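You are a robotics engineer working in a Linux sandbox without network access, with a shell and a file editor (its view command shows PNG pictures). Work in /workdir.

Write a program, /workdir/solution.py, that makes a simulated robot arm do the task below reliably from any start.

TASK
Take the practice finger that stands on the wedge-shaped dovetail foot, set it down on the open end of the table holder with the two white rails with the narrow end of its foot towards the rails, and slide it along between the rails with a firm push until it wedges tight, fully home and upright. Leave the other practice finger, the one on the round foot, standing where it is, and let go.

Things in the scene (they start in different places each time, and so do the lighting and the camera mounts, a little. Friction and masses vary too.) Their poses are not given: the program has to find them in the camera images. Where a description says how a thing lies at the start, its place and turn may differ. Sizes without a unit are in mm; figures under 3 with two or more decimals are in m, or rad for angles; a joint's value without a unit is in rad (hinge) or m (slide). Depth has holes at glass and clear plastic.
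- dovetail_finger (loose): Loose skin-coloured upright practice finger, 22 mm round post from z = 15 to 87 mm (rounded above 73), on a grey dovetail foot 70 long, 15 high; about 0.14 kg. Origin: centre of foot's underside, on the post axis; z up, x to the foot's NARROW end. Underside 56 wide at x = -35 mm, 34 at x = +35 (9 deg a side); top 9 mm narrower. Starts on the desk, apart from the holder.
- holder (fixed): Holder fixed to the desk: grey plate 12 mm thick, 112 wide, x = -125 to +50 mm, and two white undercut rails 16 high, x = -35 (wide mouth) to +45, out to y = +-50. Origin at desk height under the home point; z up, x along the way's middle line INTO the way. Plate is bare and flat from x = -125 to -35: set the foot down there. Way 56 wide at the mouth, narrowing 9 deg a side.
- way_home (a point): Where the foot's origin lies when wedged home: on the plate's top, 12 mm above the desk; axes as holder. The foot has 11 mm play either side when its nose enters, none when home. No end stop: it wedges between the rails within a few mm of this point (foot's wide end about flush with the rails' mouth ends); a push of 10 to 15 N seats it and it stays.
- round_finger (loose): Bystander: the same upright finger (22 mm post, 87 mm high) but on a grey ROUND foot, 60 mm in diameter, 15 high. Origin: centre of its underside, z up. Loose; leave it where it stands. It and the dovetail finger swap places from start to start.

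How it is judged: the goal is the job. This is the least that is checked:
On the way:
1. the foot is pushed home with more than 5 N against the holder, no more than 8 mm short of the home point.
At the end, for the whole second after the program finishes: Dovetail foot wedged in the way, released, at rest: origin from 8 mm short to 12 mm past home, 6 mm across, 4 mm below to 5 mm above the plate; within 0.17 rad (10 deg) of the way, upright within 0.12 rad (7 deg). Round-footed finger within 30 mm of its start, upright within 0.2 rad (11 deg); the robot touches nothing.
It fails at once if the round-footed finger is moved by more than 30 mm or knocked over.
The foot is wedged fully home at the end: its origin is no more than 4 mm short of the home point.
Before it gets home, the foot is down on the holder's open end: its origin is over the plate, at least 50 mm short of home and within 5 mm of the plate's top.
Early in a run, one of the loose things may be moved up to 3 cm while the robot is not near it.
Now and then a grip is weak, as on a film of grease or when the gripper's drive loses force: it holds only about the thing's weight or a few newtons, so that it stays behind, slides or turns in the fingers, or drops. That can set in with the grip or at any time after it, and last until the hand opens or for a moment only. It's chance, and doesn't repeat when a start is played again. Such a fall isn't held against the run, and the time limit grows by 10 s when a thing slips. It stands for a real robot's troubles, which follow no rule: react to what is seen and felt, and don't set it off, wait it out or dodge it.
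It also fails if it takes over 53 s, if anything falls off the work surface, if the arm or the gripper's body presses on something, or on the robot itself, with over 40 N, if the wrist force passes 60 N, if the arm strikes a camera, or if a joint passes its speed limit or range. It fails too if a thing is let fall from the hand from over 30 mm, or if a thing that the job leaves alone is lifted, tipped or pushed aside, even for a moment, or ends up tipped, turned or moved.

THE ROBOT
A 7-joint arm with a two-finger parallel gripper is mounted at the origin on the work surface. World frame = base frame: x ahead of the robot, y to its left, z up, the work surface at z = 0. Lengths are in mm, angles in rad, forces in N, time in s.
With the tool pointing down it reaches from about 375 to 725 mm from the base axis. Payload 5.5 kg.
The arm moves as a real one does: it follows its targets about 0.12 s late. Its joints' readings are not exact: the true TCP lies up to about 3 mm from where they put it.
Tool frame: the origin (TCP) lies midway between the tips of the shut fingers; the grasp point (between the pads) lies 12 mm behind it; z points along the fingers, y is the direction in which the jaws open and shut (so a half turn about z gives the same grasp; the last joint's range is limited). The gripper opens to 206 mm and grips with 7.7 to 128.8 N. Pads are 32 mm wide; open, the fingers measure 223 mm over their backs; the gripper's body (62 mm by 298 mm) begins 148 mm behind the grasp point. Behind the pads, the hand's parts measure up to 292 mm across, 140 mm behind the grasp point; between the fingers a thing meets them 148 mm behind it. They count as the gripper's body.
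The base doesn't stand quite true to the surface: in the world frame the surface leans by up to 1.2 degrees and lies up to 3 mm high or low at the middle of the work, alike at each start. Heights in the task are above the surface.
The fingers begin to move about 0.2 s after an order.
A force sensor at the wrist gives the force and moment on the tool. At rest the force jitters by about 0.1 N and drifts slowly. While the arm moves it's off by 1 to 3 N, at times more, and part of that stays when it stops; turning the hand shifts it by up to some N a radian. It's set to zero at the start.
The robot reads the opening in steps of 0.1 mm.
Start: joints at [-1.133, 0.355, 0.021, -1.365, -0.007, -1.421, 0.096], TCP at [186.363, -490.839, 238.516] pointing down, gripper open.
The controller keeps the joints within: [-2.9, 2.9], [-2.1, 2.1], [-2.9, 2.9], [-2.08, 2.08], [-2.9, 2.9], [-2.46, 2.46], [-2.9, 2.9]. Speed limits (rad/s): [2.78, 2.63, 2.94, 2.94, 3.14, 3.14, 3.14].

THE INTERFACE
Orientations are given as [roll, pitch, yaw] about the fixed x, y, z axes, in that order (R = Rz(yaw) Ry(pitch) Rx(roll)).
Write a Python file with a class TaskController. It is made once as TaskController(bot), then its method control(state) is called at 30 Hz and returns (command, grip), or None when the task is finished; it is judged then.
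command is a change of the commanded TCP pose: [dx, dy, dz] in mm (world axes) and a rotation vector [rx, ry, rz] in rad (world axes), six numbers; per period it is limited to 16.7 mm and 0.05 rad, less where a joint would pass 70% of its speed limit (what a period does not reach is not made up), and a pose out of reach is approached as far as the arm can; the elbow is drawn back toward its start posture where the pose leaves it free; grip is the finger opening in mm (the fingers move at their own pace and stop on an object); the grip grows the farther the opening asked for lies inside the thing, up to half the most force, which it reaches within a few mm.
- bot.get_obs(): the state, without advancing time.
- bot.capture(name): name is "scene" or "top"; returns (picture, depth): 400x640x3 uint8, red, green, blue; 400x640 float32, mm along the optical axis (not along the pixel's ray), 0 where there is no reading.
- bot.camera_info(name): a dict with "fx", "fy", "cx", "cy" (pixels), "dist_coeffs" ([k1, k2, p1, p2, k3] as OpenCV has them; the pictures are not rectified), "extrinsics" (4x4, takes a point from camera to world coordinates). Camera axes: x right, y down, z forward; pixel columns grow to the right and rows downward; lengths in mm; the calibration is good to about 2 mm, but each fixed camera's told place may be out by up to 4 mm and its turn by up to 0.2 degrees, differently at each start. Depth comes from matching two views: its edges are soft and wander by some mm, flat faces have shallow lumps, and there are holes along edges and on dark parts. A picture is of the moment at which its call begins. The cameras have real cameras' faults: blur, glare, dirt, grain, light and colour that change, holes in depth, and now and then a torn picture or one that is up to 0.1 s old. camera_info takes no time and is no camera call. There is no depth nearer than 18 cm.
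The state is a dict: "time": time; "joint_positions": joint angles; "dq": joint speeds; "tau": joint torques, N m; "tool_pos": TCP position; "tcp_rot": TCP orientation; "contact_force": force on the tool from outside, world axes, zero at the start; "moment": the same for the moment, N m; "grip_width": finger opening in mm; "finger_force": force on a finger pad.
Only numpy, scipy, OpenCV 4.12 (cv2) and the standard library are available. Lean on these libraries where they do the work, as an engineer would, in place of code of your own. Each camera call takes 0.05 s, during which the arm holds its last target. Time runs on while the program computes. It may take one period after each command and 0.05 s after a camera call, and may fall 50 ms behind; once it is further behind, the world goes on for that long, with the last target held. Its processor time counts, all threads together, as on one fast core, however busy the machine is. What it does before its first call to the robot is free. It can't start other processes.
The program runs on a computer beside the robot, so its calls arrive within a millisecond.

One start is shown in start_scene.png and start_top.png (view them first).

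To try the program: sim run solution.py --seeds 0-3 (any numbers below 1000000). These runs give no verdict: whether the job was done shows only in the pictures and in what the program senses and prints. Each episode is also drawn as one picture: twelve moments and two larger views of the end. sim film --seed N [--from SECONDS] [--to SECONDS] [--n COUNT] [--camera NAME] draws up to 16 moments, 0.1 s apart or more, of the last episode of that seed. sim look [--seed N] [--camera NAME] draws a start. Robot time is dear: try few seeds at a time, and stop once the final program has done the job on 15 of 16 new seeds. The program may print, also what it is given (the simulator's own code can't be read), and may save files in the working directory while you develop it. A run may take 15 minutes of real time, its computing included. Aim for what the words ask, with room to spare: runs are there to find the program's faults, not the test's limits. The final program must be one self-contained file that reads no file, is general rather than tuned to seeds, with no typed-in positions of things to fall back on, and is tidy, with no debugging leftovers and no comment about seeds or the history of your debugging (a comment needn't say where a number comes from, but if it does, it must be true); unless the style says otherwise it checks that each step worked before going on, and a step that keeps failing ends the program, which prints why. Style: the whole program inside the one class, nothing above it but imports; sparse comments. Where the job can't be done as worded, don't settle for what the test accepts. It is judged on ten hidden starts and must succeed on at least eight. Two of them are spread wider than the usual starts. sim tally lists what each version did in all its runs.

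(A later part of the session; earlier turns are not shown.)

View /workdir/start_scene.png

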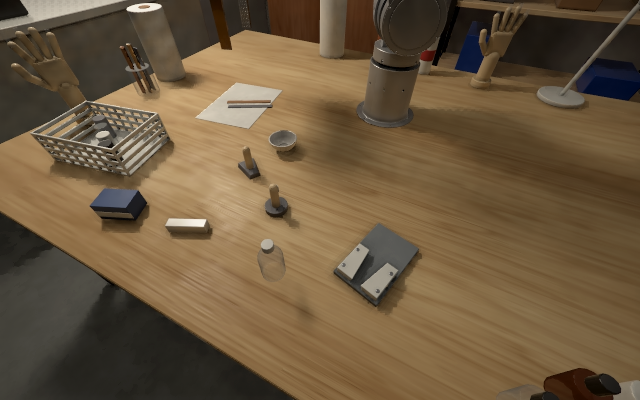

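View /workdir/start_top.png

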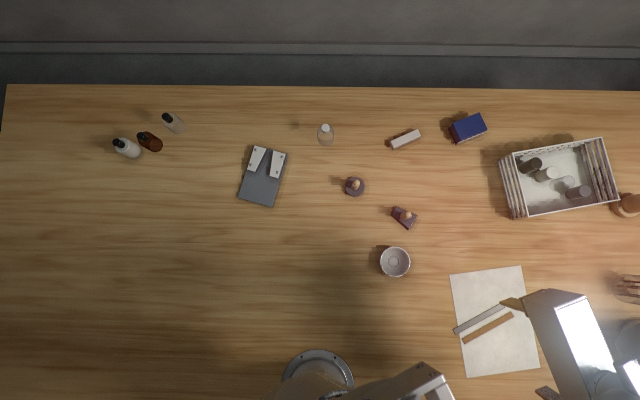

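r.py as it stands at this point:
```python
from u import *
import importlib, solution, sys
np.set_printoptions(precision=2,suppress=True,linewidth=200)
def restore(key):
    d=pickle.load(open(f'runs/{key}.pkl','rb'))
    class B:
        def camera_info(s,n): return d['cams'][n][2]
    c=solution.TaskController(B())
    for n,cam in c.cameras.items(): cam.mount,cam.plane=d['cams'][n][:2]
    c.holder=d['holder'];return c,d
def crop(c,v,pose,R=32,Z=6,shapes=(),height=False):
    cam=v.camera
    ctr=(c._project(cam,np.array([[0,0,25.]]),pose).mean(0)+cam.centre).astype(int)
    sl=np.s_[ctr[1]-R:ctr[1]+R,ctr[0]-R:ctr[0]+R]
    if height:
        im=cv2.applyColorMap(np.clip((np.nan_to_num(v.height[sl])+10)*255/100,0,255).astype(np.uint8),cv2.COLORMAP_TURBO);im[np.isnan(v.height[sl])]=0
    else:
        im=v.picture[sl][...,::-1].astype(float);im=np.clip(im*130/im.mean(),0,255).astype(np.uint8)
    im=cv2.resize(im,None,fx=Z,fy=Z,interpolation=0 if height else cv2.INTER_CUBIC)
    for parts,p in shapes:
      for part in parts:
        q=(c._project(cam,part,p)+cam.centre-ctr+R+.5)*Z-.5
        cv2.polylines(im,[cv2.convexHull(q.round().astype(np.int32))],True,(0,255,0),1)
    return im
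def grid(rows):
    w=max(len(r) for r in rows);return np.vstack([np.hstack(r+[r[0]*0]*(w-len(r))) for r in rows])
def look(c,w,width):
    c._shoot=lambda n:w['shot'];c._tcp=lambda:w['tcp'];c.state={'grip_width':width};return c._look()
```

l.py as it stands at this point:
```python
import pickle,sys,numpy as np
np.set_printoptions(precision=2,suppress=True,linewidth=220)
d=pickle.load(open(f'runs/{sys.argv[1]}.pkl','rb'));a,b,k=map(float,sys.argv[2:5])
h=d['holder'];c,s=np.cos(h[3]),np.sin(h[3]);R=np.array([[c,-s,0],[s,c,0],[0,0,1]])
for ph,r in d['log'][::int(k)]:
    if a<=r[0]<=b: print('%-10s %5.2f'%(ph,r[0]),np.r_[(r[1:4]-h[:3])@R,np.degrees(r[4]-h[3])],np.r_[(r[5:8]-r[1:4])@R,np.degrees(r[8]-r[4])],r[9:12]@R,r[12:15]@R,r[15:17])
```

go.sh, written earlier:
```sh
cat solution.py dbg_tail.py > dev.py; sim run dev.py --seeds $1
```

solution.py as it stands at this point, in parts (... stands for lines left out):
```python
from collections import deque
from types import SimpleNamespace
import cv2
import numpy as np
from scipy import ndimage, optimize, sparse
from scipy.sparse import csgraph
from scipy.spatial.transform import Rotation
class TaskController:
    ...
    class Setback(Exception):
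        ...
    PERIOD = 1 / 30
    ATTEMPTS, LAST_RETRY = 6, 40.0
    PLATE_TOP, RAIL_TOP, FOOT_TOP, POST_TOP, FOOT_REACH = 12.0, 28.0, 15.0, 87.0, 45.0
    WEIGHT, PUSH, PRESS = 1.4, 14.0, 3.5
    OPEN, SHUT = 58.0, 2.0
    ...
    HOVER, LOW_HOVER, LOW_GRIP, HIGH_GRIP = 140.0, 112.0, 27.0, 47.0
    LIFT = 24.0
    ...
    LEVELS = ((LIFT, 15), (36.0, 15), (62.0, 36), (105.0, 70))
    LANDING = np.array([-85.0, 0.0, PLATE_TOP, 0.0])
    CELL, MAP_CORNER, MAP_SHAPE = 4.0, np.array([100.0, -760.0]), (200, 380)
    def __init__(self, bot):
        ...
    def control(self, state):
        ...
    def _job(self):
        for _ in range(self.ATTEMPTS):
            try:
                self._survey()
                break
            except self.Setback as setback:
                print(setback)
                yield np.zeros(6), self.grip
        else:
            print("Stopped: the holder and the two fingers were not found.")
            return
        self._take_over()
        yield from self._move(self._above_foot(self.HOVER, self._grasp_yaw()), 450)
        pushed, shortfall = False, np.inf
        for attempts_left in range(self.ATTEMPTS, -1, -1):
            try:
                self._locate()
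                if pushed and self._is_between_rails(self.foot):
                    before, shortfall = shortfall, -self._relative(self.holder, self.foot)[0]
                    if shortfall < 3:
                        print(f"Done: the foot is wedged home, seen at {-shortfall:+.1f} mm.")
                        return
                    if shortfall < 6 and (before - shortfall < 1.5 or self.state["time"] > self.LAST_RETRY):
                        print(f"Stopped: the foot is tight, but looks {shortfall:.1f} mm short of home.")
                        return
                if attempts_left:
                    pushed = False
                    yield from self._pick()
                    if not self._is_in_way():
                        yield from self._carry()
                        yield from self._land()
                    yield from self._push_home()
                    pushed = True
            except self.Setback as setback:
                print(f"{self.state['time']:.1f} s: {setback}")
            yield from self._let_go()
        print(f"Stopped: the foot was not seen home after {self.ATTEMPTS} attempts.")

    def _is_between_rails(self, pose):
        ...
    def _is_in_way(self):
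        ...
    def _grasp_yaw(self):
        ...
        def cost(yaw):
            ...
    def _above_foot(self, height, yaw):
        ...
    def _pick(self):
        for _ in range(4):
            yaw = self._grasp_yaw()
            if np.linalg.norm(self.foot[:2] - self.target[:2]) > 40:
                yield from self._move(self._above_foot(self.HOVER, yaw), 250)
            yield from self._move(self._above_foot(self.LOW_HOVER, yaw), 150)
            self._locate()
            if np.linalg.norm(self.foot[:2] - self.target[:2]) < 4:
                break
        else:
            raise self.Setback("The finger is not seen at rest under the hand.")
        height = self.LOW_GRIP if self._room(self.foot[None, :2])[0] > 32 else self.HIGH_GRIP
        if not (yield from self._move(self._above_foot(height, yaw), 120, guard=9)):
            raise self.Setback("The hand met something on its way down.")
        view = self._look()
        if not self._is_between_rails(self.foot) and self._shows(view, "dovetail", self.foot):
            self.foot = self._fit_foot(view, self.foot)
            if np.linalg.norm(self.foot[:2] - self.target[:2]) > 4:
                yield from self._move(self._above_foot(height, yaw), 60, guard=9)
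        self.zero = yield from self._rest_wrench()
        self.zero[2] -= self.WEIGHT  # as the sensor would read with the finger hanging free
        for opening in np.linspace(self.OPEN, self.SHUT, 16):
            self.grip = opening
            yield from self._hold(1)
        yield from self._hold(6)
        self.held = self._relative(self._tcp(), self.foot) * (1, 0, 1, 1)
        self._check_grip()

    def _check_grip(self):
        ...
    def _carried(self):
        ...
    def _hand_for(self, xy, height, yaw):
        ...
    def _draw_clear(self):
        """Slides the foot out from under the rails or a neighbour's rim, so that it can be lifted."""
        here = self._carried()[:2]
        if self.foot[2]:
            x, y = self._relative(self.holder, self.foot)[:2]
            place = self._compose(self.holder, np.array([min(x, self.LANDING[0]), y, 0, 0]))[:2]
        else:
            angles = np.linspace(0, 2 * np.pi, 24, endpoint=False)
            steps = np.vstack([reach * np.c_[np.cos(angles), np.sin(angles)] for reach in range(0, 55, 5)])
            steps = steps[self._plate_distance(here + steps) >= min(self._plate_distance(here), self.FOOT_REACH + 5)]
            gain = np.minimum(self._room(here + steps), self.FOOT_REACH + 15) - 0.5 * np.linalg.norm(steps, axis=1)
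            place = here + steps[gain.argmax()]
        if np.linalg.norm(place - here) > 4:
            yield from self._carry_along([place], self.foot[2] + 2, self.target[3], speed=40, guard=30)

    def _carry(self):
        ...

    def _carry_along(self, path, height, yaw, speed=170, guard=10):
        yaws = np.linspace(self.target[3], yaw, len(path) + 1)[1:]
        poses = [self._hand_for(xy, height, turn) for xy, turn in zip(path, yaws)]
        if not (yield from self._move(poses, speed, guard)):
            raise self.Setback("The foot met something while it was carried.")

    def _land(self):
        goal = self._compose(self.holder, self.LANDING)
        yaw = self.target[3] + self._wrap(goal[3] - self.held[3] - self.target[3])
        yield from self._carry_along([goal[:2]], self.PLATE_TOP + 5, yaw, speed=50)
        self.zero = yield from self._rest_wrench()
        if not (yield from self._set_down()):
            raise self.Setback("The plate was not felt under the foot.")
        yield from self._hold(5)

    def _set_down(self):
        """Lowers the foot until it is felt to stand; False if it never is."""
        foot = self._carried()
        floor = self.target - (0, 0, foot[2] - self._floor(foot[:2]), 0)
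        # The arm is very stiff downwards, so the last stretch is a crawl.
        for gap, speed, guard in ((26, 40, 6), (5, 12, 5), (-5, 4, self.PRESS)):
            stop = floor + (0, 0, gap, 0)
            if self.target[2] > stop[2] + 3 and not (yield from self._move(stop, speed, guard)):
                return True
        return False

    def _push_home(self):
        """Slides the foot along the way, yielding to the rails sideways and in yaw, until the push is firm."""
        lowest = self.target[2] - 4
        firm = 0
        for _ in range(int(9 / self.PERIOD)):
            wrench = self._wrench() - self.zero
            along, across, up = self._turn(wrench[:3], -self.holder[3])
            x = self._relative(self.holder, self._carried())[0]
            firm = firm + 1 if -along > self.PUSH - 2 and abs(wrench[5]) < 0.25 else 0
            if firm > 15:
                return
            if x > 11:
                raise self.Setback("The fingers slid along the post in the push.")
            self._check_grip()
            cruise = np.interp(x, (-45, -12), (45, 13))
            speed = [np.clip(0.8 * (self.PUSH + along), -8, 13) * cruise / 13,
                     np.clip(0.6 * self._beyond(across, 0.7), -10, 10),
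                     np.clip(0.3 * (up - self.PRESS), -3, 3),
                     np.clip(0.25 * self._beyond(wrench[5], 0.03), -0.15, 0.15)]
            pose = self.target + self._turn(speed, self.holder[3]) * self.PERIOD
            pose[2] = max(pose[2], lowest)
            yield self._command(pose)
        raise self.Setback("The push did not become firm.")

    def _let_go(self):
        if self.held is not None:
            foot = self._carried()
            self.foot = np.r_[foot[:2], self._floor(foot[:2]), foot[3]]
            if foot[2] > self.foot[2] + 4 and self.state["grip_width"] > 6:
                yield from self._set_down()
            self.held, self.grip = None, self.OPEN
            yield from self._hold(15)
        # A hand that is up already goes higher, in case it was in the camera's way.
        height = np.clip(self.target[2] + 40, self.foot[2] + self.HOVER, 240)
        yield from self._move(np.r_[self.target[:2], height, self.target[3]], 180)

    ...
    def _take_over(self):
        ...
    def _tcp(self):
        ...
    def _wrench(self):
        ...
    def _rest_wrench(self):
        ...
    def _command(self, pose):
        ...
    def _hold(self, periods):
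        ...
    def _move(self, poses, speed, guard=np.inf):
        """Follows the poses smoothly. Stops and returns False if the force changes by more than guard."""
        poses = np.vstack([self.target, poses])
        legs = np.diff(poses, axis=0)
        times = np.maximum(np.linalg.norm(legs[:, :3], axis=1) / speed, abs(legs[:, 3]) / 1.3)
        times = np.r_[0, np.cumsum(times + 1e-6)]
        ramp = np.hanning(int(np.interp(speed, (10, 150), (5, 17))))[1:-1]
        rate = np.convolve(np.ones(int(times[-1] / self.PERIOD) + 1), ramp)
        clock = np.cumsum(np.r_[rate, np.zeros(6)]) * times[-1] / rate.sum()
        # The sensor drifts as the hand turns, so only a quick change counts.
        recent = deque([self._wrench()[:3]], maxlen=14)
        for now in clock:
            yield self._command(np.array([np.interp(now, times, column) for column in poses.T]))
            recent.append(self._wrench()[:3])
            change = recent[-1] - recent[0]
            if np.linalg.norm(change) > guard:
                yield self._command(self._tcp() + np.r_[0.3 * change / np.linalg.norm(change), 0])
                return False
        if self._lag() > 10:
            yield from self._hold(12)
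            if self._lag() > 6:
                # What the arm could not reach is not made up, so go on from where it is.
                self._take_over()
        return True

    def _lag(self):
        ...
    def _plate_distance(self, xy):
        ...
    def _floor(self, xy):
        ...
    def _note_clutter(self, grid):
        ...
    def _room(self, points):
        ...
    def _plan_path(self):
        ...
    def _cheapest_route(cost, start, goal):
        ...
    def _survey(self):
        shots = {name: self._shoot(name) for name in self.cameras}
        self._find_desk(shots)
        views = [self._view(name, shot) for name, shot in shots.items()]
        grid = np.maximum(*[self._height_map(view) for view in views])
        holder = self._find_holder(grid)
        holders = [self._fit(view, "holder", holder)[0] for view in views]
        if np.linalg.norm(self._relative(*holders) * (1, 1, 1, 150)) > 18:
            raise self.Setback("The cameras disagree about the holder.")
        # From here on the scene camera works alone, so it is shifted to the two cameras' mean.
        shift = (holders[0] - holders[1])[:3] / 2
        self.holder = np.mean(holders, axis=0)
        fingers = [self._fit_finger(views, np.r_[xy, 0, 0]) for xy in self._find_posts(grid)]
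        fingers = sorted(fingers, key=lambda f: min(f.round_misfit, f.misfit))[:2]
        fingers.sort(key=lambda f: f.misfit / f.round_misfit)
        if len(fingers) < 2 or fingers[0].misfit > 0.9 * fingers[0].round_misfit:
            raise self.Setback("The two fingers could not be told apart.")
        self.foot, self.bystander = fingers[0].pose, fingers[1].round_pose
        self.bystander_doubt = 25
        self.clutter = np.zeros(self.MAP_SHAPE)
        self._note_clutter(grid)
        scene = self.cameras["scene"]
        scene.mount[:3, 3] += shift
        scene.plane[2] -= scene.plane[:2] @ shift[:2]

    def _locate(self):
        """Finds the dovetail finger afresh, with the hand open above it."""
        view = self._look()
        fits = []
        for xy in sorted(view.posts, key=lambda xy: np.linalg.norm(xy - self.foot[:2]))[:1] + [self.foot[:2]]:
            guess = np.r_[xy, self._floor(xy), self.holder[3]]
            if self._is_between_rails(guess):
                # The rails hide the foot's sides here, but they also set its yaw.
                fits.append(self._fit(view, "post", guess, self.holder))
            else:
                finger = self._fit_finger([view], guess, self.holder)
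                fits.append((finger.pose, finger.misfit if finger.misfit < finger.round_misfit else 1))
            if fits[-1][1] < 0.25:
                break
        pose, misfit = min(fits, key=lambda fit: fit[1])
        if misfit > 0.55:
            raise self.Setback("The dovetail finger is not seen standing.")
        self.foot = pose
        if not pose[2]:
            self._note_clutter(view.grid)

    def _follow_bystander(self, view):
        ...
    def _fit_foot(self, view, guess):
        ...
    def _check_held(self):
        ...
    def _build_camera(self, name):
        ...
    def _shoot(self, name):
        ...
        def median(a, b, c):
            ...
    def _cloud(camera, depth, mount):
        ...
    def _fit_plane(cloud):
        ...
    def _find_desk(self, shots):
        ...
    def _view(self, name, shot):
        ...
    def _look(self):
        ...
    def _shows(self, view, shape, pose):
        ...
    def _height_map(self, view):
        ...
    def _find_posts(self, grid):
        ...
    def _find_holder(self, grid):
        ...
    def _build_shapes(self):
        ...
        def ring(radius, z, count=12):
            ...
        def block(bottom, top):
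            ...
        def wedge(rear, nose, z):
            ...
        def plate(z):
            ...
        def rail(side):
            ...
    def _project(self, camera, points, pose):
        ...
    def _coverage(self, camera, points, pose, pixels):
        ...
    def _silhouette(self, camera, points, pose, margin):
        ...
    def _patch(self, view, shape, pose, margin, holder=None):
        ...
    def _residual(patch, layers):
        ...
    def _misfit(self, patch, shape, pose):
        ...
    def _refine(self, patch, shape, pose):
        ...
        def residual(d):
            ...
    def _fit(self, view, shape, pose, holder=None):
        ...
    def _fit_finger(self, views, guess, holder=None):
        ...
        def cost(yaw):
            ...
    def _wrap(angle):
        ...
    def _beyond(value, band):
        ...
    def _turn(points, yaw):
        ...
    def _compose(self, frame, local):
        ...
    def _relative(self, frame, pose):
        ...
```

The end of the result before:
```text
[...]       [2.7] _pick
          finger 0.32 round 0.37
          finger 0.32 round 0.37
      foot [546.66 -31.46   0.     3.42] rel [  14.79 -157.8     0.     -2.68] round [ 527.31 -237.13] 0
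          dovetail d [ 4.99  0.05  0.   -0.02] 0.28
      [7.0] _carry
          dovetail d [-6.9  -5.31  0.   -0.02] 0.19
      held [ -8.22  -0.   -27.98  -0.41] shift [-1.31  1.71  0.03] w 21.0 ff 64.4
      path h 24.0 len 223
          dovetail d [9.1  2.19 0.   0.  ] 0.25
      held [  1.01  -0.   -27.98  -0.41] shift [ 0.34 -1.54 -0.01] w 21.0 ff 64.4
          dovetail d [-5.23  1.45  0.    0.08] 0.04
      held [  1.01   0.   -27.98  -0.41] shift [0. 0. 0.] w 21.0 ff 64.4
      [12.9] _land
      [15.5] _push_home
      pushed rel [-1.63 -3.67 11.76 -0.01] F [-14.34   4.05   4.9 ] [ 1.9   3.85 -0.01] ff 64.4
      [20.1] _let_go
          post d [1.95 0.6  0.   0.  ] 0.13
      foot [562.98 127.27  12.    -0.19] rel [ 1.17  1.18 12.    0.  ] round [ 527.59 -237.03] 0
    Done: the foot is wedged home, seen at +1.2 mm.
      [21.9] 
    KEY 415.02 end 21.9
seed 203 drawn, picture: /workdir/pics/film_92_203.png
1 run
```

```bash
cd /workdir; python3 - <<'E'
s=open('solution.py').read()
def rep(a,b):
    global s
    assert s.count(a)==1,a
    s=s.replace(a,b)
rep("            self.foot = self._fit_foot(view, self.foot)\n","            self.foot[:2] = self._fit_foot(view, self.foot)[:2]\n")
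rep("finger.misfit if finger.misfit < finger.round_misfit else 1","finger.misfit if finger.misfit < 1.3 * finger.round_misfit else 1")
open('solution.py','w').write(s)
E
awk 'length>120{print FILENAME": "FNR}' solution.py; sim run solution.py --seeds 300-307 | grep -v "drawn\|printed"
```

```text
seed 300: ran (24.2 s, 0.32 s of it while the program computed)
  peaks (forces smoothed over 0.04 s; joint_speed as a share of its limit): {'wrist_N': 14.56, 'joint_speed': 0.47}
    Done: the foot is wedged home, seen at -0.3 mm.
seed 301: ran (22.81 s, 0.29 s of it while the program computed)
  peaks (forces smoothed over 0.04 s; joint_speed as a share of its limit): {'wrist_N': 14.03, 'joint_speed': 0.26}
    Done: the foot is wedged home, seen at -1.7 mm.
seed 302: ran (44.49 s, 0.41 s of it while the program computed)
  peaks (forces smoothed over 0.04 s; joint_speed as a share of its limit): {'wrist_N': 31.43, 'joint_speed': 0.38}
    11.1 s: The foot met something while it was carried.
    21.9 s: The finger has slipped down.
    Done: the foot is wedged home, seen at -1.4 mm.
seed 303: ran (45.28 s, 0.78 s of it while the program computed)
  peaks (forces smoothed over 0.04 s; joint_speed as a share of its limit): {'wrist_N': 19.59, 'joint_speed': 0.19}
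    8.2 s: The grip has gone weak.
    19.3 s: The grip has gone weak.
    Done: the foot is wedged home, seen at -1.3 mm.
seed 304: ran (29.37 s, 0.55 s of it while the program computed)
  peaks (forces smoothed over 0.04 s; joint_speed as a share of its limit): {'wrist_N': 20.19, 'joint_speed': 0.7}
    Stopped: the foot is tight, but looks 3.9 mm short of home.
seed 305: ran (22.93 s, 0.62 s of it while the program computed)
  peaks (forces smoothed over 0.04 s; joint_speed as a share of its limit): {'wrist_N': 15.28, 'joint_speed': 0.7}
    Done: the foot is wedged home, seen at -1.8 mm.
seed 306: ran (23.64 s, 0.47 s of it while the program computed)
  peaks (forces smoothed over 0.04 s; joint_speed as a share of its limit): {'wrist_N': 16.57, 'joint_speed': 0.64}
    Done: the foot is wedged home, seen at -0.9 mm.
seed 307: ran (24.07 s, 0.88 s of it while the program computed)
  peaks (forces smoothed over 0.04 s; joint_speed as a share of its limit): {'wrist_N': 14.95, 'joint_speed': 0.57}
    The two fingers could not be told apart.
    Done: the foot is wedged home, seen at -0.9 mm.
8 run
```

```bash
cd /workdir; sh go.sh 304,307 | tee o.txt | grep -v drawn; python3 rep.py $(grep KEY o.txt | awk '{print $2}') | sed 's/np.float64//g'; sim film --seed 302 --from 9.5 --to 24.5 --n 16 --camera scene
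```

View /workdir/t.png

```text
seed 304: ran (29.29 s, 0.64 s of it while the program computed)
  peaks (forces smoothed over 0.04 s; joint_speed as a share of its limit): {'wrist_N': 20.71, 'joint_speed': 0.7}
  printed:
          holder d [-3.03  2.96  0.   -0.04] 0.12
          holder d [-1.81 -2.99  0.   -0.03] 0.07
          finger 0.10 round 0.35
          finger 0.32 round 0.12
      holder [518.78  96.56   0.     0.1 ] foot [468.19 -81.2    0.     3.74] round [ 512.43 -347.33]
      [0.1] _move
          finger 0.07 round 0.27
      foot [467.21 -81.08   0.     3.74] rel [ -68.59 -171.78    0.     -2.65] round [ 512.24 -348.41] 0
      [2.6] _pick
          finger 0.08 round 0.27
      foot [494.03 -89.88   0.     3.75] rel [ -42.76 -183.15    0.     -2.63] round [ 512.71 -348.32] 0
          finger 0.08 round 0.27
      foot [494.41 -90.61   0.     3.76] rel [ -42.45 -183.91    0.     -2.62] round [ 512.25 -348.49] 0
          dovetail d [-0.33 -1.1   0.   -0.03] 0.11
      [7.2] _carry
          dovetail d [-1.68 -0.77  0.   -0.04] 0.08
      held [ -1.71  -0.   -28.04   0.02] shift [-0.46  0.66  0.01] w 21.0 ff 64.4
      path h 24.0 len 208
          dovetail d [3.54 0.66 0.   0.01] 0.08
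      held [  1.82   0.   -28.04   0.02] shift [-0.06  0.71  0.  ] w 21.0 ff 64.4
          dovetail d [ 5.69  2.09  0.   -0.05] 0.04
      held [  1.82   0.   -28.04   0.02] shift [0. 0. 0.] w 21.0 ff 64.4
      [12.9] _land
      [15.4] _push_home
      pushed rel [-0.94  0.21 12.3   0.02] F [-13.48   0.52   4.58] [-0.21  3.86 -0.01] ff 64.4
      [20.0] _let_go
          post d [-2.92  0.04  0.    0.  ] 0.08
      foot [515.19  96.52  12.     0.1 ] rel [-3.58  0.31 12.    0.  ] round [ 512.26 -348.29] 0
      [21.8] _pick
          post d [-3.78 -1.51  0.    0.  ] 0.08
      foot [515.18  96.53  12.     0.1 ] rel [-3.58  0.32 12.    0.  ] round [ 511.88 -348.49] 0
      [25.3] _push_home
      pushed rel [-3.41  0.19 12.03  0.  ] F [-20.09   4.15   4.01] [ 0.4   5.92 -0.01] ff 64.4
      [26.0] _let_go
          post d [-7.21  0.5   0.    0.  ] 0.08
      foot [515.13  96.5   12.     0.1 ] rel [-3.64  0.3  12.    0.  ] round [ 512.5  -348.02] 0
    Stopped: the foot is tight, but looks 3.6 mm short of home.
      [27.8] 
    KEY 377.75 end 27.8
seed 307: ran (24.26 s, 0.91 s of it while the program computed)
  peaks (forces smoothed over 0.04 s; joint_speed as a share of its limit): {'wrist_N': 14.0, 'joint_speed': 0.57}
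  printed:
          holder d [ 1.33 -0.11  0.    0.02] 0.11
          holder d [-2.33 -1.33  0.    0.02] 0.08
          finger 0.14 round 0.42
          finger 0.37 round 0.11
          finger 0.36 round 0.11
    The two fingers could not be told apart.
          holder d [1.4  0.18 0.   0.02] 0.11
          holder d [-2.25 -1.42  0.    0.02] 0.08
          finger 0.16 round 0.42
          finger 0.37 round 0.11
      holder [647.97  93.     0.     0.28] foot [ 443.85 -296.76    0.      4.27] round [ 541.71 -136.63]
      [0.8] _move
          finger 0.14 round 0.33
      foot [ 442.94 -297.09    0.      4.26] rel [-305.54 -317.58    0.     -2.3 ] round [ 542.06 -137.27] 0
      [3.3] _pick
          finger 0.14 round 0.33
      foot [ 442.82 -297.14    0.      4.26] rel [-305.67 -317.59    0.     -2.31] round [ 542.38 -137.36] 0
          dovetail d [ 0.55 -0.14  0.    0.02] 0.17
      [6.9] _carry
          dovetail d [-8.9   0.22  0.    0.04] 0.18
      held [ -5.84  -0.   -27.42   0.8 ] shift [-1.95  5.91  0.07] w 21.0 ff 64.4
      path h 24.0 len 437
          dovetail d [ 8.63 -5.41  0.    0.02] 0.19
      held [  4.05   0.   -27.42   0.8 ] shift [ 1.19  2.09 -0.  ] w 21.0 ff 64.4
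          dovetail d [ 1.09  0.89  0.   -0.01] 0.10
      held [  4.05   0.   -27.42   0.8 ] shift [0. 0. 0.] w 21.0 ff 64.4
      [13.3] _land
      [16.0] _push_home
      pushed rel [ 2.85  0.1  11.27 -0.  ] F [-13.1    3.89   4.12] [-0.12  4.    0.06] ff 64.4
      [21.0] _let_go
          post d [-3.41  1.02  0.    0.  ] 0.11
      foot [647.17  92.94  12.     0.28] rel [-0.79  0.16 12.    0.  ] round [ 542.2  -136.96] 0
    Done: the foot is wedged home, seen at -0.8 mm.
      [22.8] 
    KEY 388.55 end 22.8
2 run
377.75 {'_move': (5.1), '_pick': (16.7), '_carry': (11.2), '_land': (9.0), '_push_home': (19.6), '_let_go': (18.5), '': (2.0)} q7 0.06 2.48 track 0.5
388.55 {'_move': (3.7), '_pick': (3.0), '_carry': (6.9), '_land': (8.5), '_push_home': (15.5), '_let_go': (15.9), '': (1.4)} q7 0.1 2.31 track 0.8
picture: /workdir/pics/part_4_302.png
```

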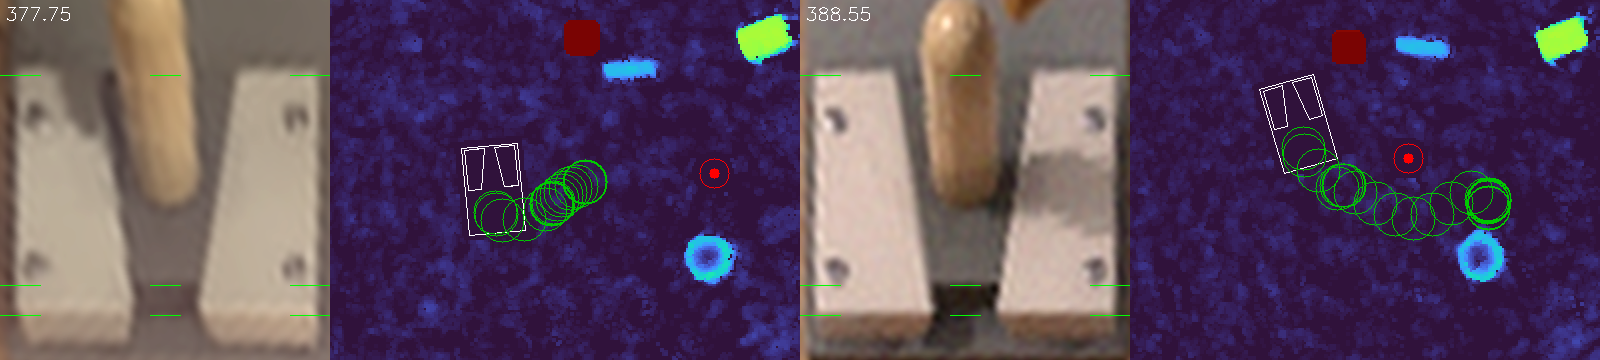

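View /workdir/pics/part_4_302.png

```bash
cd /workdir; cat > t7.py <<'E'
from r import *
import glob
R=[]
for f in glob.glob('runs/*.pkl'):
    c,d=restore(f[5:-4]);w=d['views'][-1]
    if 'width' not in w: continue
    c.foot=w['foot'];c.bystander=w['bystander'];v=look(c,w,58)
    p,e=c._fit(v,'post',c._compose(c.holder,np.array([0,0,12,0.])),c.holder)
    v0=c._view('scene',d['views'][1]['shot'])
    h=c.holder;P=c._patch(v0,'holder',h,3);P.features[2]*=0;h0=c._refine(P,'holder',h)[0]
    H=c.shapes['holder'];c.shapes['rails']=[np.vstack(H[2:4])]
    P=c._patch(v0,'rails',h,2);P.features[2]*=0;P.features[1]*=3
    P.backdrop=[c._coverage(P.camera,q,h,P.pixels) for q in H[:2]];c.shapes['rails']=H[2:];h1=c._refine(P,'rails',h)[0]
    R.append([c._relative(x,p)[0] for x in(h,h0,h1)])
R=np.array(R);print(R.T,R.mean(0),R.std(0))
E
python3 t7.py
```

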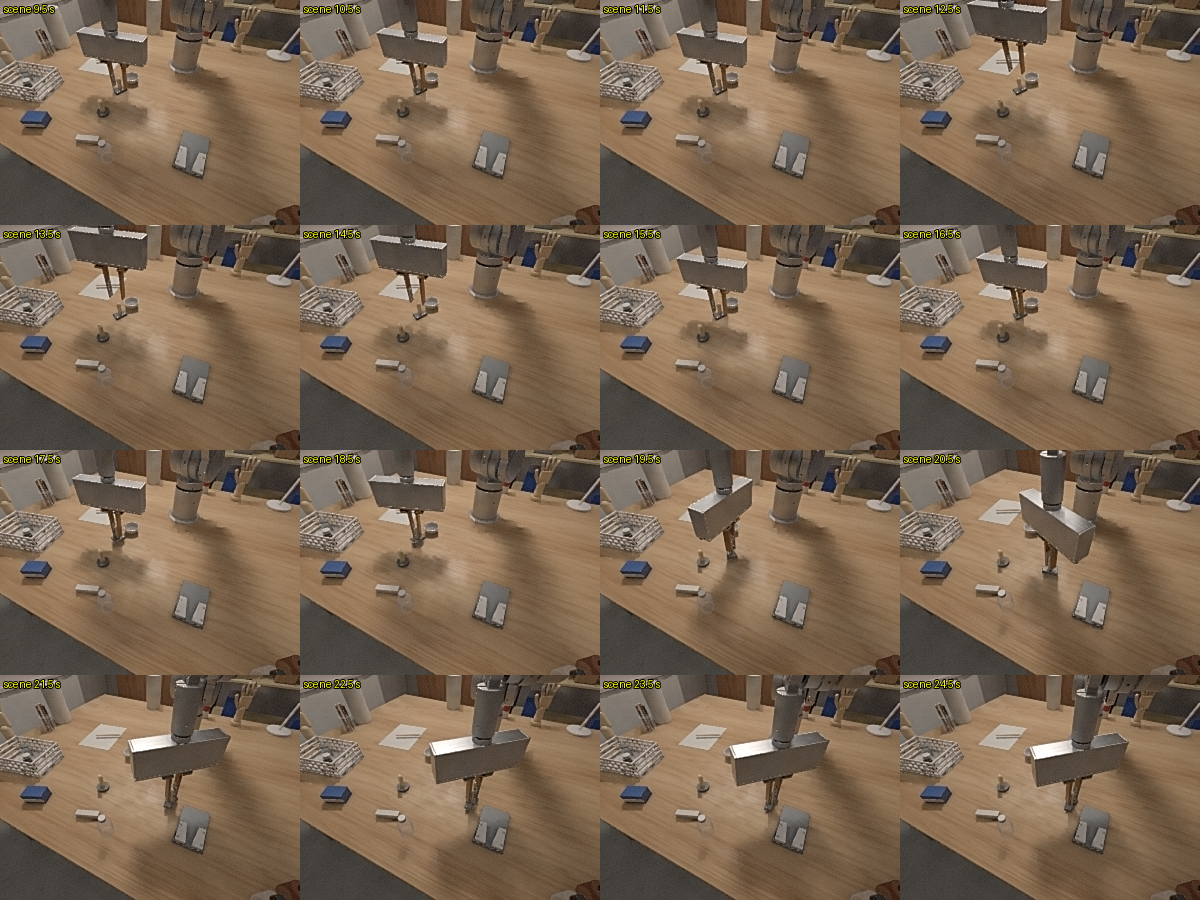

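```text
[[-0.35  0.87 -3.   -2.28  0.59 -1.45 -1.01 -0.79 -2.51 -0.37 -1.57 -3.64 -1.11 -1.4  -1.89  1.19 -0.88 -1.63 -1.26]
 [-0.35  0.84 -3.31 -2.37  0.62 -1.44 -1.06 -0.79 -2.52 -0.38 -1.44 -4.14 -1.1  -1.49 -1.89  1.45 -0.98 -1.64 -1.23]
 [ 0.21  1.24 -2.08 -1.02  0.44 -1.05 -0.2  -0.25 -1.56  0.05 -1.74 -3.6  -0.37 -1.36 -1.34  1.53 -0.22 -1.15 -1.  ]] [-1.18 -1.22 -0.71] [1.21 1.32 1.16]
```

```bash
cd /workdir; sh go.sh 302 | tee o.txt | grep -v "drawn\|holder d" | head -40; K=$(grep KEY o.txt | awk '{print $2}'); python3 l.py $K 7.5 12 2 | grep -v _pick| head -40 | cut -c1-130; python3 - $K <<'E'
from r import *
c,d=restore(sys.argv[1]);row=[]
V=[w for w in d['views'] if w['name']=='scene']
for w in V[:6]+V[-1:]:
    v=c._view('scene',w['shot']);row.append(crop(c,v,V[1]['foot']+[-20,0,0,0],R=36,Z=6))
a,b=[cv2.cvtColor(r,cv2.COLOR_BGR2GRAY) for r in(row[0],row[-1])]
row.append(cv2.merge([a,b,b]))
cv2.imwrite('t.png',grid([row[:4],row[4:]]))
E
```

View /workdir/t.png

```text
seed 302: ran (34.09 s, 0.39 s of it while the program computed)
  peaks (forces smoothed over 0.04 s; joint_speed as a share of its limit): {'wrist_N': 23.8, 'joint_speed': 0.38}
  printed:
          finger 0.13 round 0.37
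          finger 0.33 round 0.11
      holder [664.65 221.45   0.     0.04] foot [ 445.14 -218.27    0.      2.54] round [ 605.65 -225.52]
      [0.0] _move
          finger 0.14 round 0.33
      foot [ 423.47 -241.73    0.      2.58] rel [-259.02 -453.44    0.      2.54] round [ 603.94 -225.14] 0
      [3.7] _pick
          finger 0.15 round 0.34
      foot [ 423.54 -241.7     0.      2.58] rel [-258.95 -453.42    0.      2.54] round [ 603.5  -225.53] 0
          dovetail d [-0.39 -0.18  0.    0.02] 0.13
      [10.9] _carry
    11.2 s: The foot met something while it was carried.
      [11.2] _let_go
          finger 0.12 round 0.31
      foot [ 425.6  -241.63    0.      2.56] rel [-256.89 -453.43    0.      2.52] round [ 604.42 -224.67] 0
      [13.0] _pick
          finger 0.12 round 0.33
      foot [ 425.48 -241.58    0.      2.57] rel [-257.01 -453.37    0.      2.53] round [ 604.91 -224.9 ] 0
          dovetail d [-0.43  0.59  0.    0.05] 0.14
      [16.5] _carry
          dovetail d [ 0.66 -6.73  0.   -0.  ] 0.27
      held [ -4.04   0.   -27.36  -0.79] shift [-1.13  5.07  0.03] w 21.0 ff 64.4
      path h 24.0 len 498
          dovetail d [ 6.77  2.47  0.   -0.04] 0.25
      held [  2.47   0.   -27.36  -0.79] shift [ 2.28 -2.08 -0.04] w 21.0 ff 64.4
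          dovetail d [ 2.21 -0.61  0.   -0.02] 0.08
      held [  2.47   0.   -27.36  -0.79] shift [0. 0. 0.] w 21.0 ff 64.4
      [23.7] _land
      [26.0] _push_home
      pushed rel [ 0.91  1.61 12.65  0.02] F [-15.72   8.33   5.43] [ 2.11  4.73 -0.02] ff 64.4
      [30.8] _let_go
          post d [-7.04 -1.18  0.    0.  ] 0.06
      foot [663.41 221.75  12.     0.04] rel [-1.22  0.35 12.    0.  ] round [ 604.47 -225.07] 0
    Done: the foot is wedged home, seen at -1.2 mm.
      [32.6] 
    KEY 392.46 end 32.6
1 run
_carry     10.94 [-258.84 -453.84   27.42 -174.43] [ 0.41  0.38 -0.3   0.  ] [-1.23 -0.89  0.02] [-0.02 -0.04 -0.01] [21.02 64.4 ]
_carry     11.01 [-258.83 -453.84   27.43 -174.44] [2.41 0.22 0.17 0.  ] [-1.31 -1.09 -0.79] [-0.06 -0.06  0.  ] [21.02 64.4 ]
_carry     11.07 [-258.48 -453.83   27.45 -174.46] [4.58 0.   0.77 0.03] [-1.08 -0.99 -1.27] [-0.04 -0.11 -0.  ] [21.02 64.4 ]
_carry     11.14 [-258.01 -454.05   27.33 -174.49] [-0.07  0.05  0.29  0.  ] [-8.92  4.09 30.83] [ 1.46  2.06 -0.01] [21.02 64.4 ]
_let_go    11.21 [-256.14 -454.45   27.51 -174.47] [-1.93  0.45  0.12 -0.02] [ 0.95 -1.27 -0.35] [-0.11 -0.34 -0.02] [21.02 64.4 ]
_let_go    11.28 [-255.72 -454.19   27.63 -174.41] [-2.35  0.19 -0.01 -0.08] [-0.6  -0.41 -1.99] [ 0.06 -0.13 -0.01] [21.02 64.4 ]
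_let_go    11.34 [-256.63 -454.45   28.05 -174.46] [-1.45  0.45 -0.43 -0.03] [-0.85 -1.37 -1.67] [-0.02 -0.08 -0.02] [21.02 64.4 ]
_let_go    11.41 [-257.81 -454.63   28.27 -174.51] [-0.26  0.63 -0.65  0.02] [-0.96 -1.   -0.03] [-0.03 -0.05  0.01] [23.81  0.  ]
_let_go    11.47 [-258.42 -454.53   28.32 -174.52] [ 0.34  0.52 -0.7   0.03] [-1.58 -0.7   0.06] [-0.04 -0.06 -0.  ] [36.75  0.  ]
_let_go    11.54 [-258.49 -454.31   28.26 -174.51] [ 0.41  0.31 -0.64  0.02] [-1.7  -0.38  0.2 ] [ 0.01 -0.05 -0.01] [51.3  0. ]
_let_go    11.61 [-258.03 -454.35   28.19 -174.49] [-0.05  0.34 -0.56  0.  ] [-0.87 -0.6   0.15] [-0.01 -0.09 -0.01] [56.3  0. ]
_let_go    11.68 [-257.83 -454.36   28.12 -174.48] [-0.25  0.35 -0.47 -0.01] [-0.97 -0.54  0.14] [-0.   -0.08 -0.02] [57.62  0.  ]
_let_go    11.74 [-257.86 -454.34   28.07 -174.48] [-0.22  0.33  0.08 -0.01] [-1.18 -0.47  0.08] [ 0.   -0.09 -0.01] [57.92  0.  ]
_let_go    11.81 [-257.99 -454.31   28.08 -174.48] [-0.09  0.31  2.05 -0.01] [-1.26 -0.74 -0.01] [ 0.01 -0.07 -0.01] [57.92  0.  ]
_let_go    11.88 [-257.87 -454.48   28.48 -174.49] [-0.21  0.47  6.11  0.  ] [-1.67 -0.54 -0.85] [ 0.01 -0.05 -0.  ] [58.06  0.  ]
_let_go    11.94 [-257.05 -455.17   29.9  -174.5 ] [-1.03  1.16 12.05  0.01] [ 0.36 -1.64 -1.09] [-0.08 -0.2   0.  ] [58.06  0.  ]
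```

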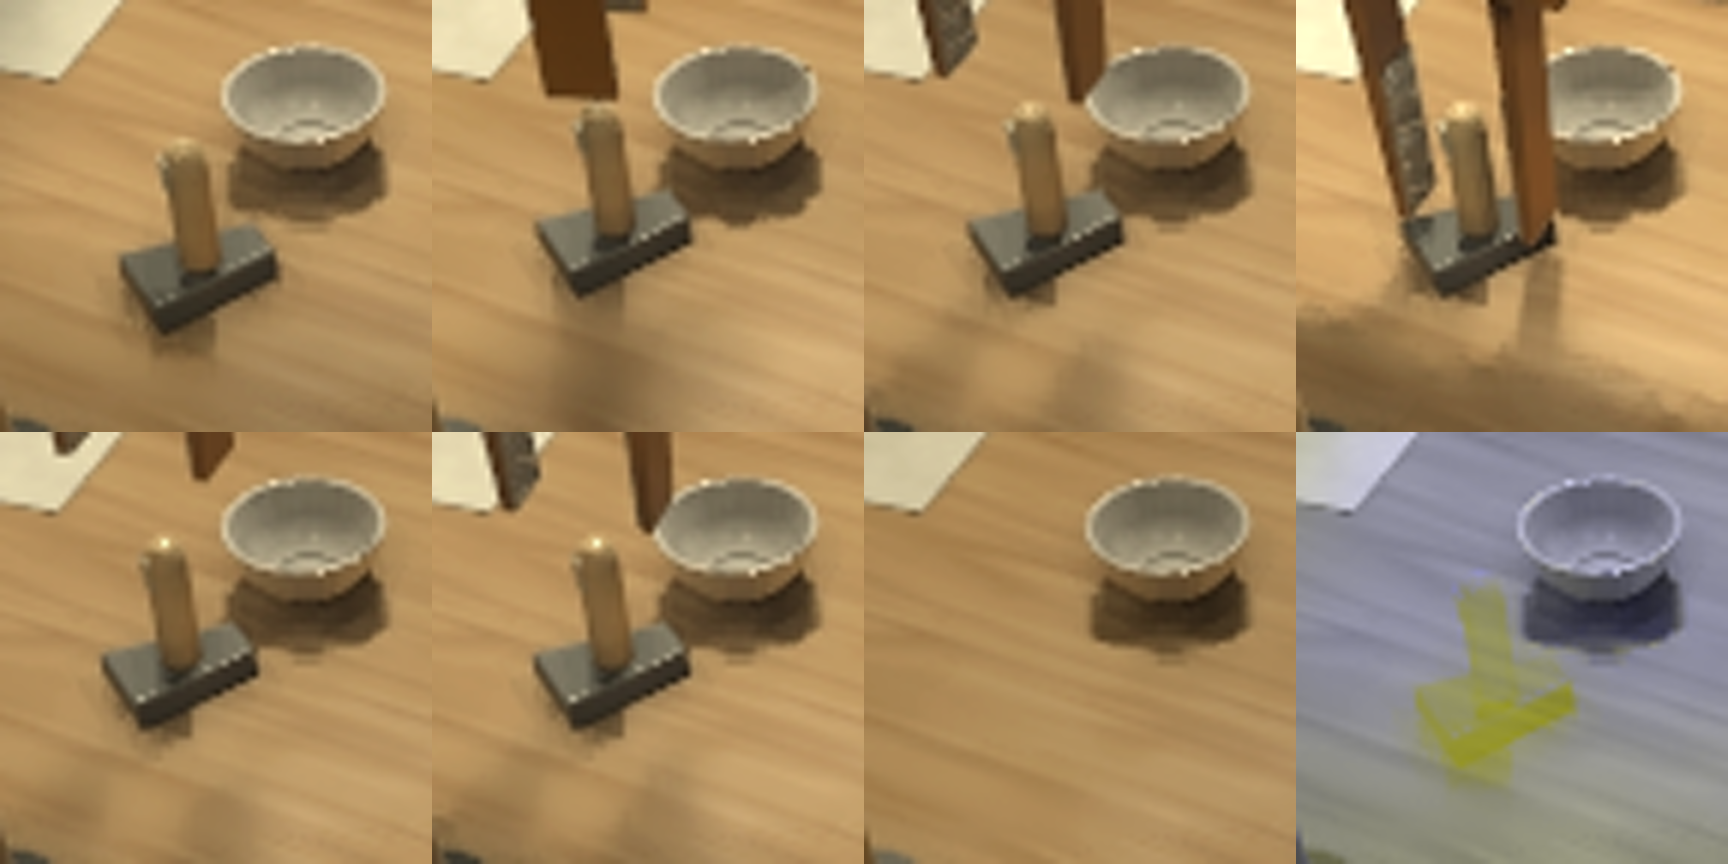

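```bash
cd /workdir; python3 - <<'E'
s=open('solution.py').read()
def rep(a,b):
    global s
    assert s.count(a)==1,a
    s=s.replace(a,b)
def between(a,b,new):
    global s
    i=s.index(a);j=s.index(b,i);s=s[:i]+new+s[j:]
rep('''        if np.linalg.norm(place - here) > 4:
            yield from self._carry_along([place], self.foot[2] + 2, self.target[3], speed=40, guard=30)
''','''        distance = np.linalg.norm(place - here)
        if distance > 4:
            for xy, speed in ((here + 2 * (place - here) / distance, 12), (place, 35)):
                yield from self._carry_along([xy], self.foot[2] + 4, self.target[3], speed, guard=30)
''')
between("        fingers = sorted(fingers, key","        self.bystander_doubt = 25",'''        dovetails = [f for f in fingers if f.misfit < min(0.5, 0.9 * f.round_misfit)]
        rounds = [f for f in fingers if f.round_misfit < min(0.5, 0.9 * f.misfit)]
        if not dovetails or not rounds:
            raise self.Setback("The two fingers could not be told apart.")
        self.foot = min(dovetails, key=lambda f: f.misfit).pose
        self.bystander = min(rounds, key=lambda f: f.round_misfit).round_pose
''')
rep('''        times = np.maximum(np.linalg.norm(legs[:, :3], axis=1) / speed, abs(legs[:, 3]) / 1.3)
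''','''        twist = np.diff(poses[:, 3] - np.arctan2(poses[:, 1], poses[:, 0]))  # about the last joint's share
        times = np.max([np.linalg.norm(legs[:, :3], axis=1) / speed, abs(legs[:, 3]) / 1.3, abs(twist) / 1.6], axis=0)
''')
rep("self._grasp_yaw()), 450)","self._grasp_yaw()), 400)")
between("    def _land(self)","    def _push_home",'''    def _land(self):
        goal = self._compose(self.holder, self.LANDING)
        yaw = self.target[3] + self._wrap(goal[3] - self.held[3] - self.target[3])
        yield from self._carry_along([goal[:2]], self.PLATE_TOP + 5, yaw, speed=50)
        self.zero = yield from self._rest_wrench()
        # The arm is very stiff downwards, so it feels for the plate at a crawl.
        if (yield from self._move(self.target - (0, 0, 10, 0), 4, guard=self.PRESS)):
            raise self.Setback("The plate was not felt under the foot.")
        yield from self._hold(5)

''')
rep('''            if foot[2] > self.foot[2] + 4 and self.state["grip_width"] > 6:
                yield from self._set_down()
''','''            if self.state["grip_width"] > 6:
                yield from self._set_down(self.target - (0, 0, foot[2] - self.foot[2], 0))
''')
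rep('''    def _let_go(self):
''','''    def _set_down(self, standing):
        """Lowers the hand to just above the pose at which the foot stands, or until the foot is felt to."""
        for gap, speed in ((26, 40), (2, 13)):
            stop = standing + (0, 0, gap, 0)
            if self.target[2] > stop[2] + 3 and not (yield from self._move(stop, speed, guard=5)):
                return

    def _let_go(self):
''')
open('solution.py','w').write(s)
E
awk 'length>120{print FILENAME": "FNR}' solution.py; OMP_NUM_THREADS=1 OPENBLAS_NUM_THREADS=1 python3 t4.py | grep -c FAIL; sh go.sh 302,125 | tee o.txt | grep -v "drawn\|holder d\|finger 0\|dovetail d"; python3 - <<'E'
from r import *
row=[]
for k in('392.46','387.37'):
    c,d=restore(k);V=[w for w in d['views'] if w['name']=='scene']
    a,b=[crop(c,c._view('scene',w['shot']),V[1]['foot']+[-40,0,0,0],R=30,Z=6) for w in(V[0],V[-1])]
    row.append([a,b,cv2.merge([a[...,1],b[...,1],b[...,1]])])
cv2.imwrite('t.png',grid(row))
E
```

View /workdir/t.png

```text
0
seed 302: ran (29.47 s, 0.62 s of it while the program computed)
  peaks (forces smoothed over 0.04 s; joint_speed as a share of its limit): {'wrist_N': 19.1, 'joint_speed': 0.38}
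  printed:
      holder [664.65 221.45   0.     0.04] foot [ 445.14 -218.27    0.      2.54] round [ 605.65 -225.52]
      [0.0] _move
      foot [ 423.65 -241.69    0.      2.57] rel [-258.84 -453.41    0.      2.53] round [ 604.2  -224.95] 0
      [3.8] _pick
      foot [ 423.13 -241.99    0.      2.57] rel [-259.37 -453.69    0.      2.53] round [ 604.07 -225.32] 0
      [11.1] _carry
      held [ -5.04  -0.   -27.42  -0.7 ] shift [-0.71  5.61  0.03] w 21.0 ff 64.4
      path h 24.0 len 498
      held [  0.89  -0.   -27.42  -0.7 ] shift [ 1.87 -2.07 -0.03] w 21.0 ff 64.4
      held [  0.89   0.   -27.42  -0.7 ] shift [0. 0. 0.] w 21.0 ff 64.4
      [19.0] _land
      [21.4] _push_home
      pushed rel [ 0.88  1.96 12.63  0.02] F [-15.68   8.19   5.58] [ 2.12  4.64 -0.04] ff 64.4
      [26.2] _let_go
          post d [-6.58 -1.11  0.    0.  ] 0.07
      foot [663.47 221.74  12.     0.04] rel [-1.17  0.34 12.    0.  ] round [ 604.33 -225.33] 0
    Done: the foot is wedged home, seen at -1.2 mm.
      [28.0] 
    KEY 392.46 end 28.0
seed 125: ran (25.12 s, 0.51 s of it while the program computed)
  peaks (forces smoothed over 0.04 s; joint_speed as a share of its limit): {'wrist_N': 14.24, 'joint_speed': 0.38}
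  printed:
      holder [576.15 209.95   0.    -0.22] foot [ 468.76 -292.39    0.      5.08] round [ 501.42 -102.86]
      [0.0] _move
      foot [ 440.5  -289.9     0.      5.14] rel [ -22.21 -517.46    0.     -0.92] round [ 501.14 -102.16] 0
      [2.2] _pick
      foot [ 440.7  -289.94    0.      5.11] rel [ -22.01 -517.45    0.     -0.95] round [ 501.15 -102.36] 0
      [6.0] _carry
      held [  2.26   0.   -47.4   -1.43] shift [-0.75  2.83  0.02] w 21.0 ff 64.4
      path h 24.0 len 595
      held [  2.06   0.   -47.4   -1.43] shift [ 0.44 -0.17 -0.01] w 21.0 ff 64.4
      held [  2.06   0.   -47.4   -1.43] shift [0. 0. 0.] w 21.0 ff 64.4
      [14.7] _land
      [16.9] _push_home
      pushed rel [ 2.14  2.19 13.08 -0.01] F [-13.33   0.91   4.54] [1.3  3.45 0.01] ff 64.4
      [22.0] _let_go
          post d [-4.96 -0.73  0.    0.  ] 0.08
      foot [574.53 210.02  12.    -0.22] rel [-1.6  -0.28 12.    0.  ] round [ 500.67 -102.49] 0
    Done: the foot is wedged home, seen at -1.6 mm.
      [23.7] 
    KEY 387.37 end 23.7
2 run
```

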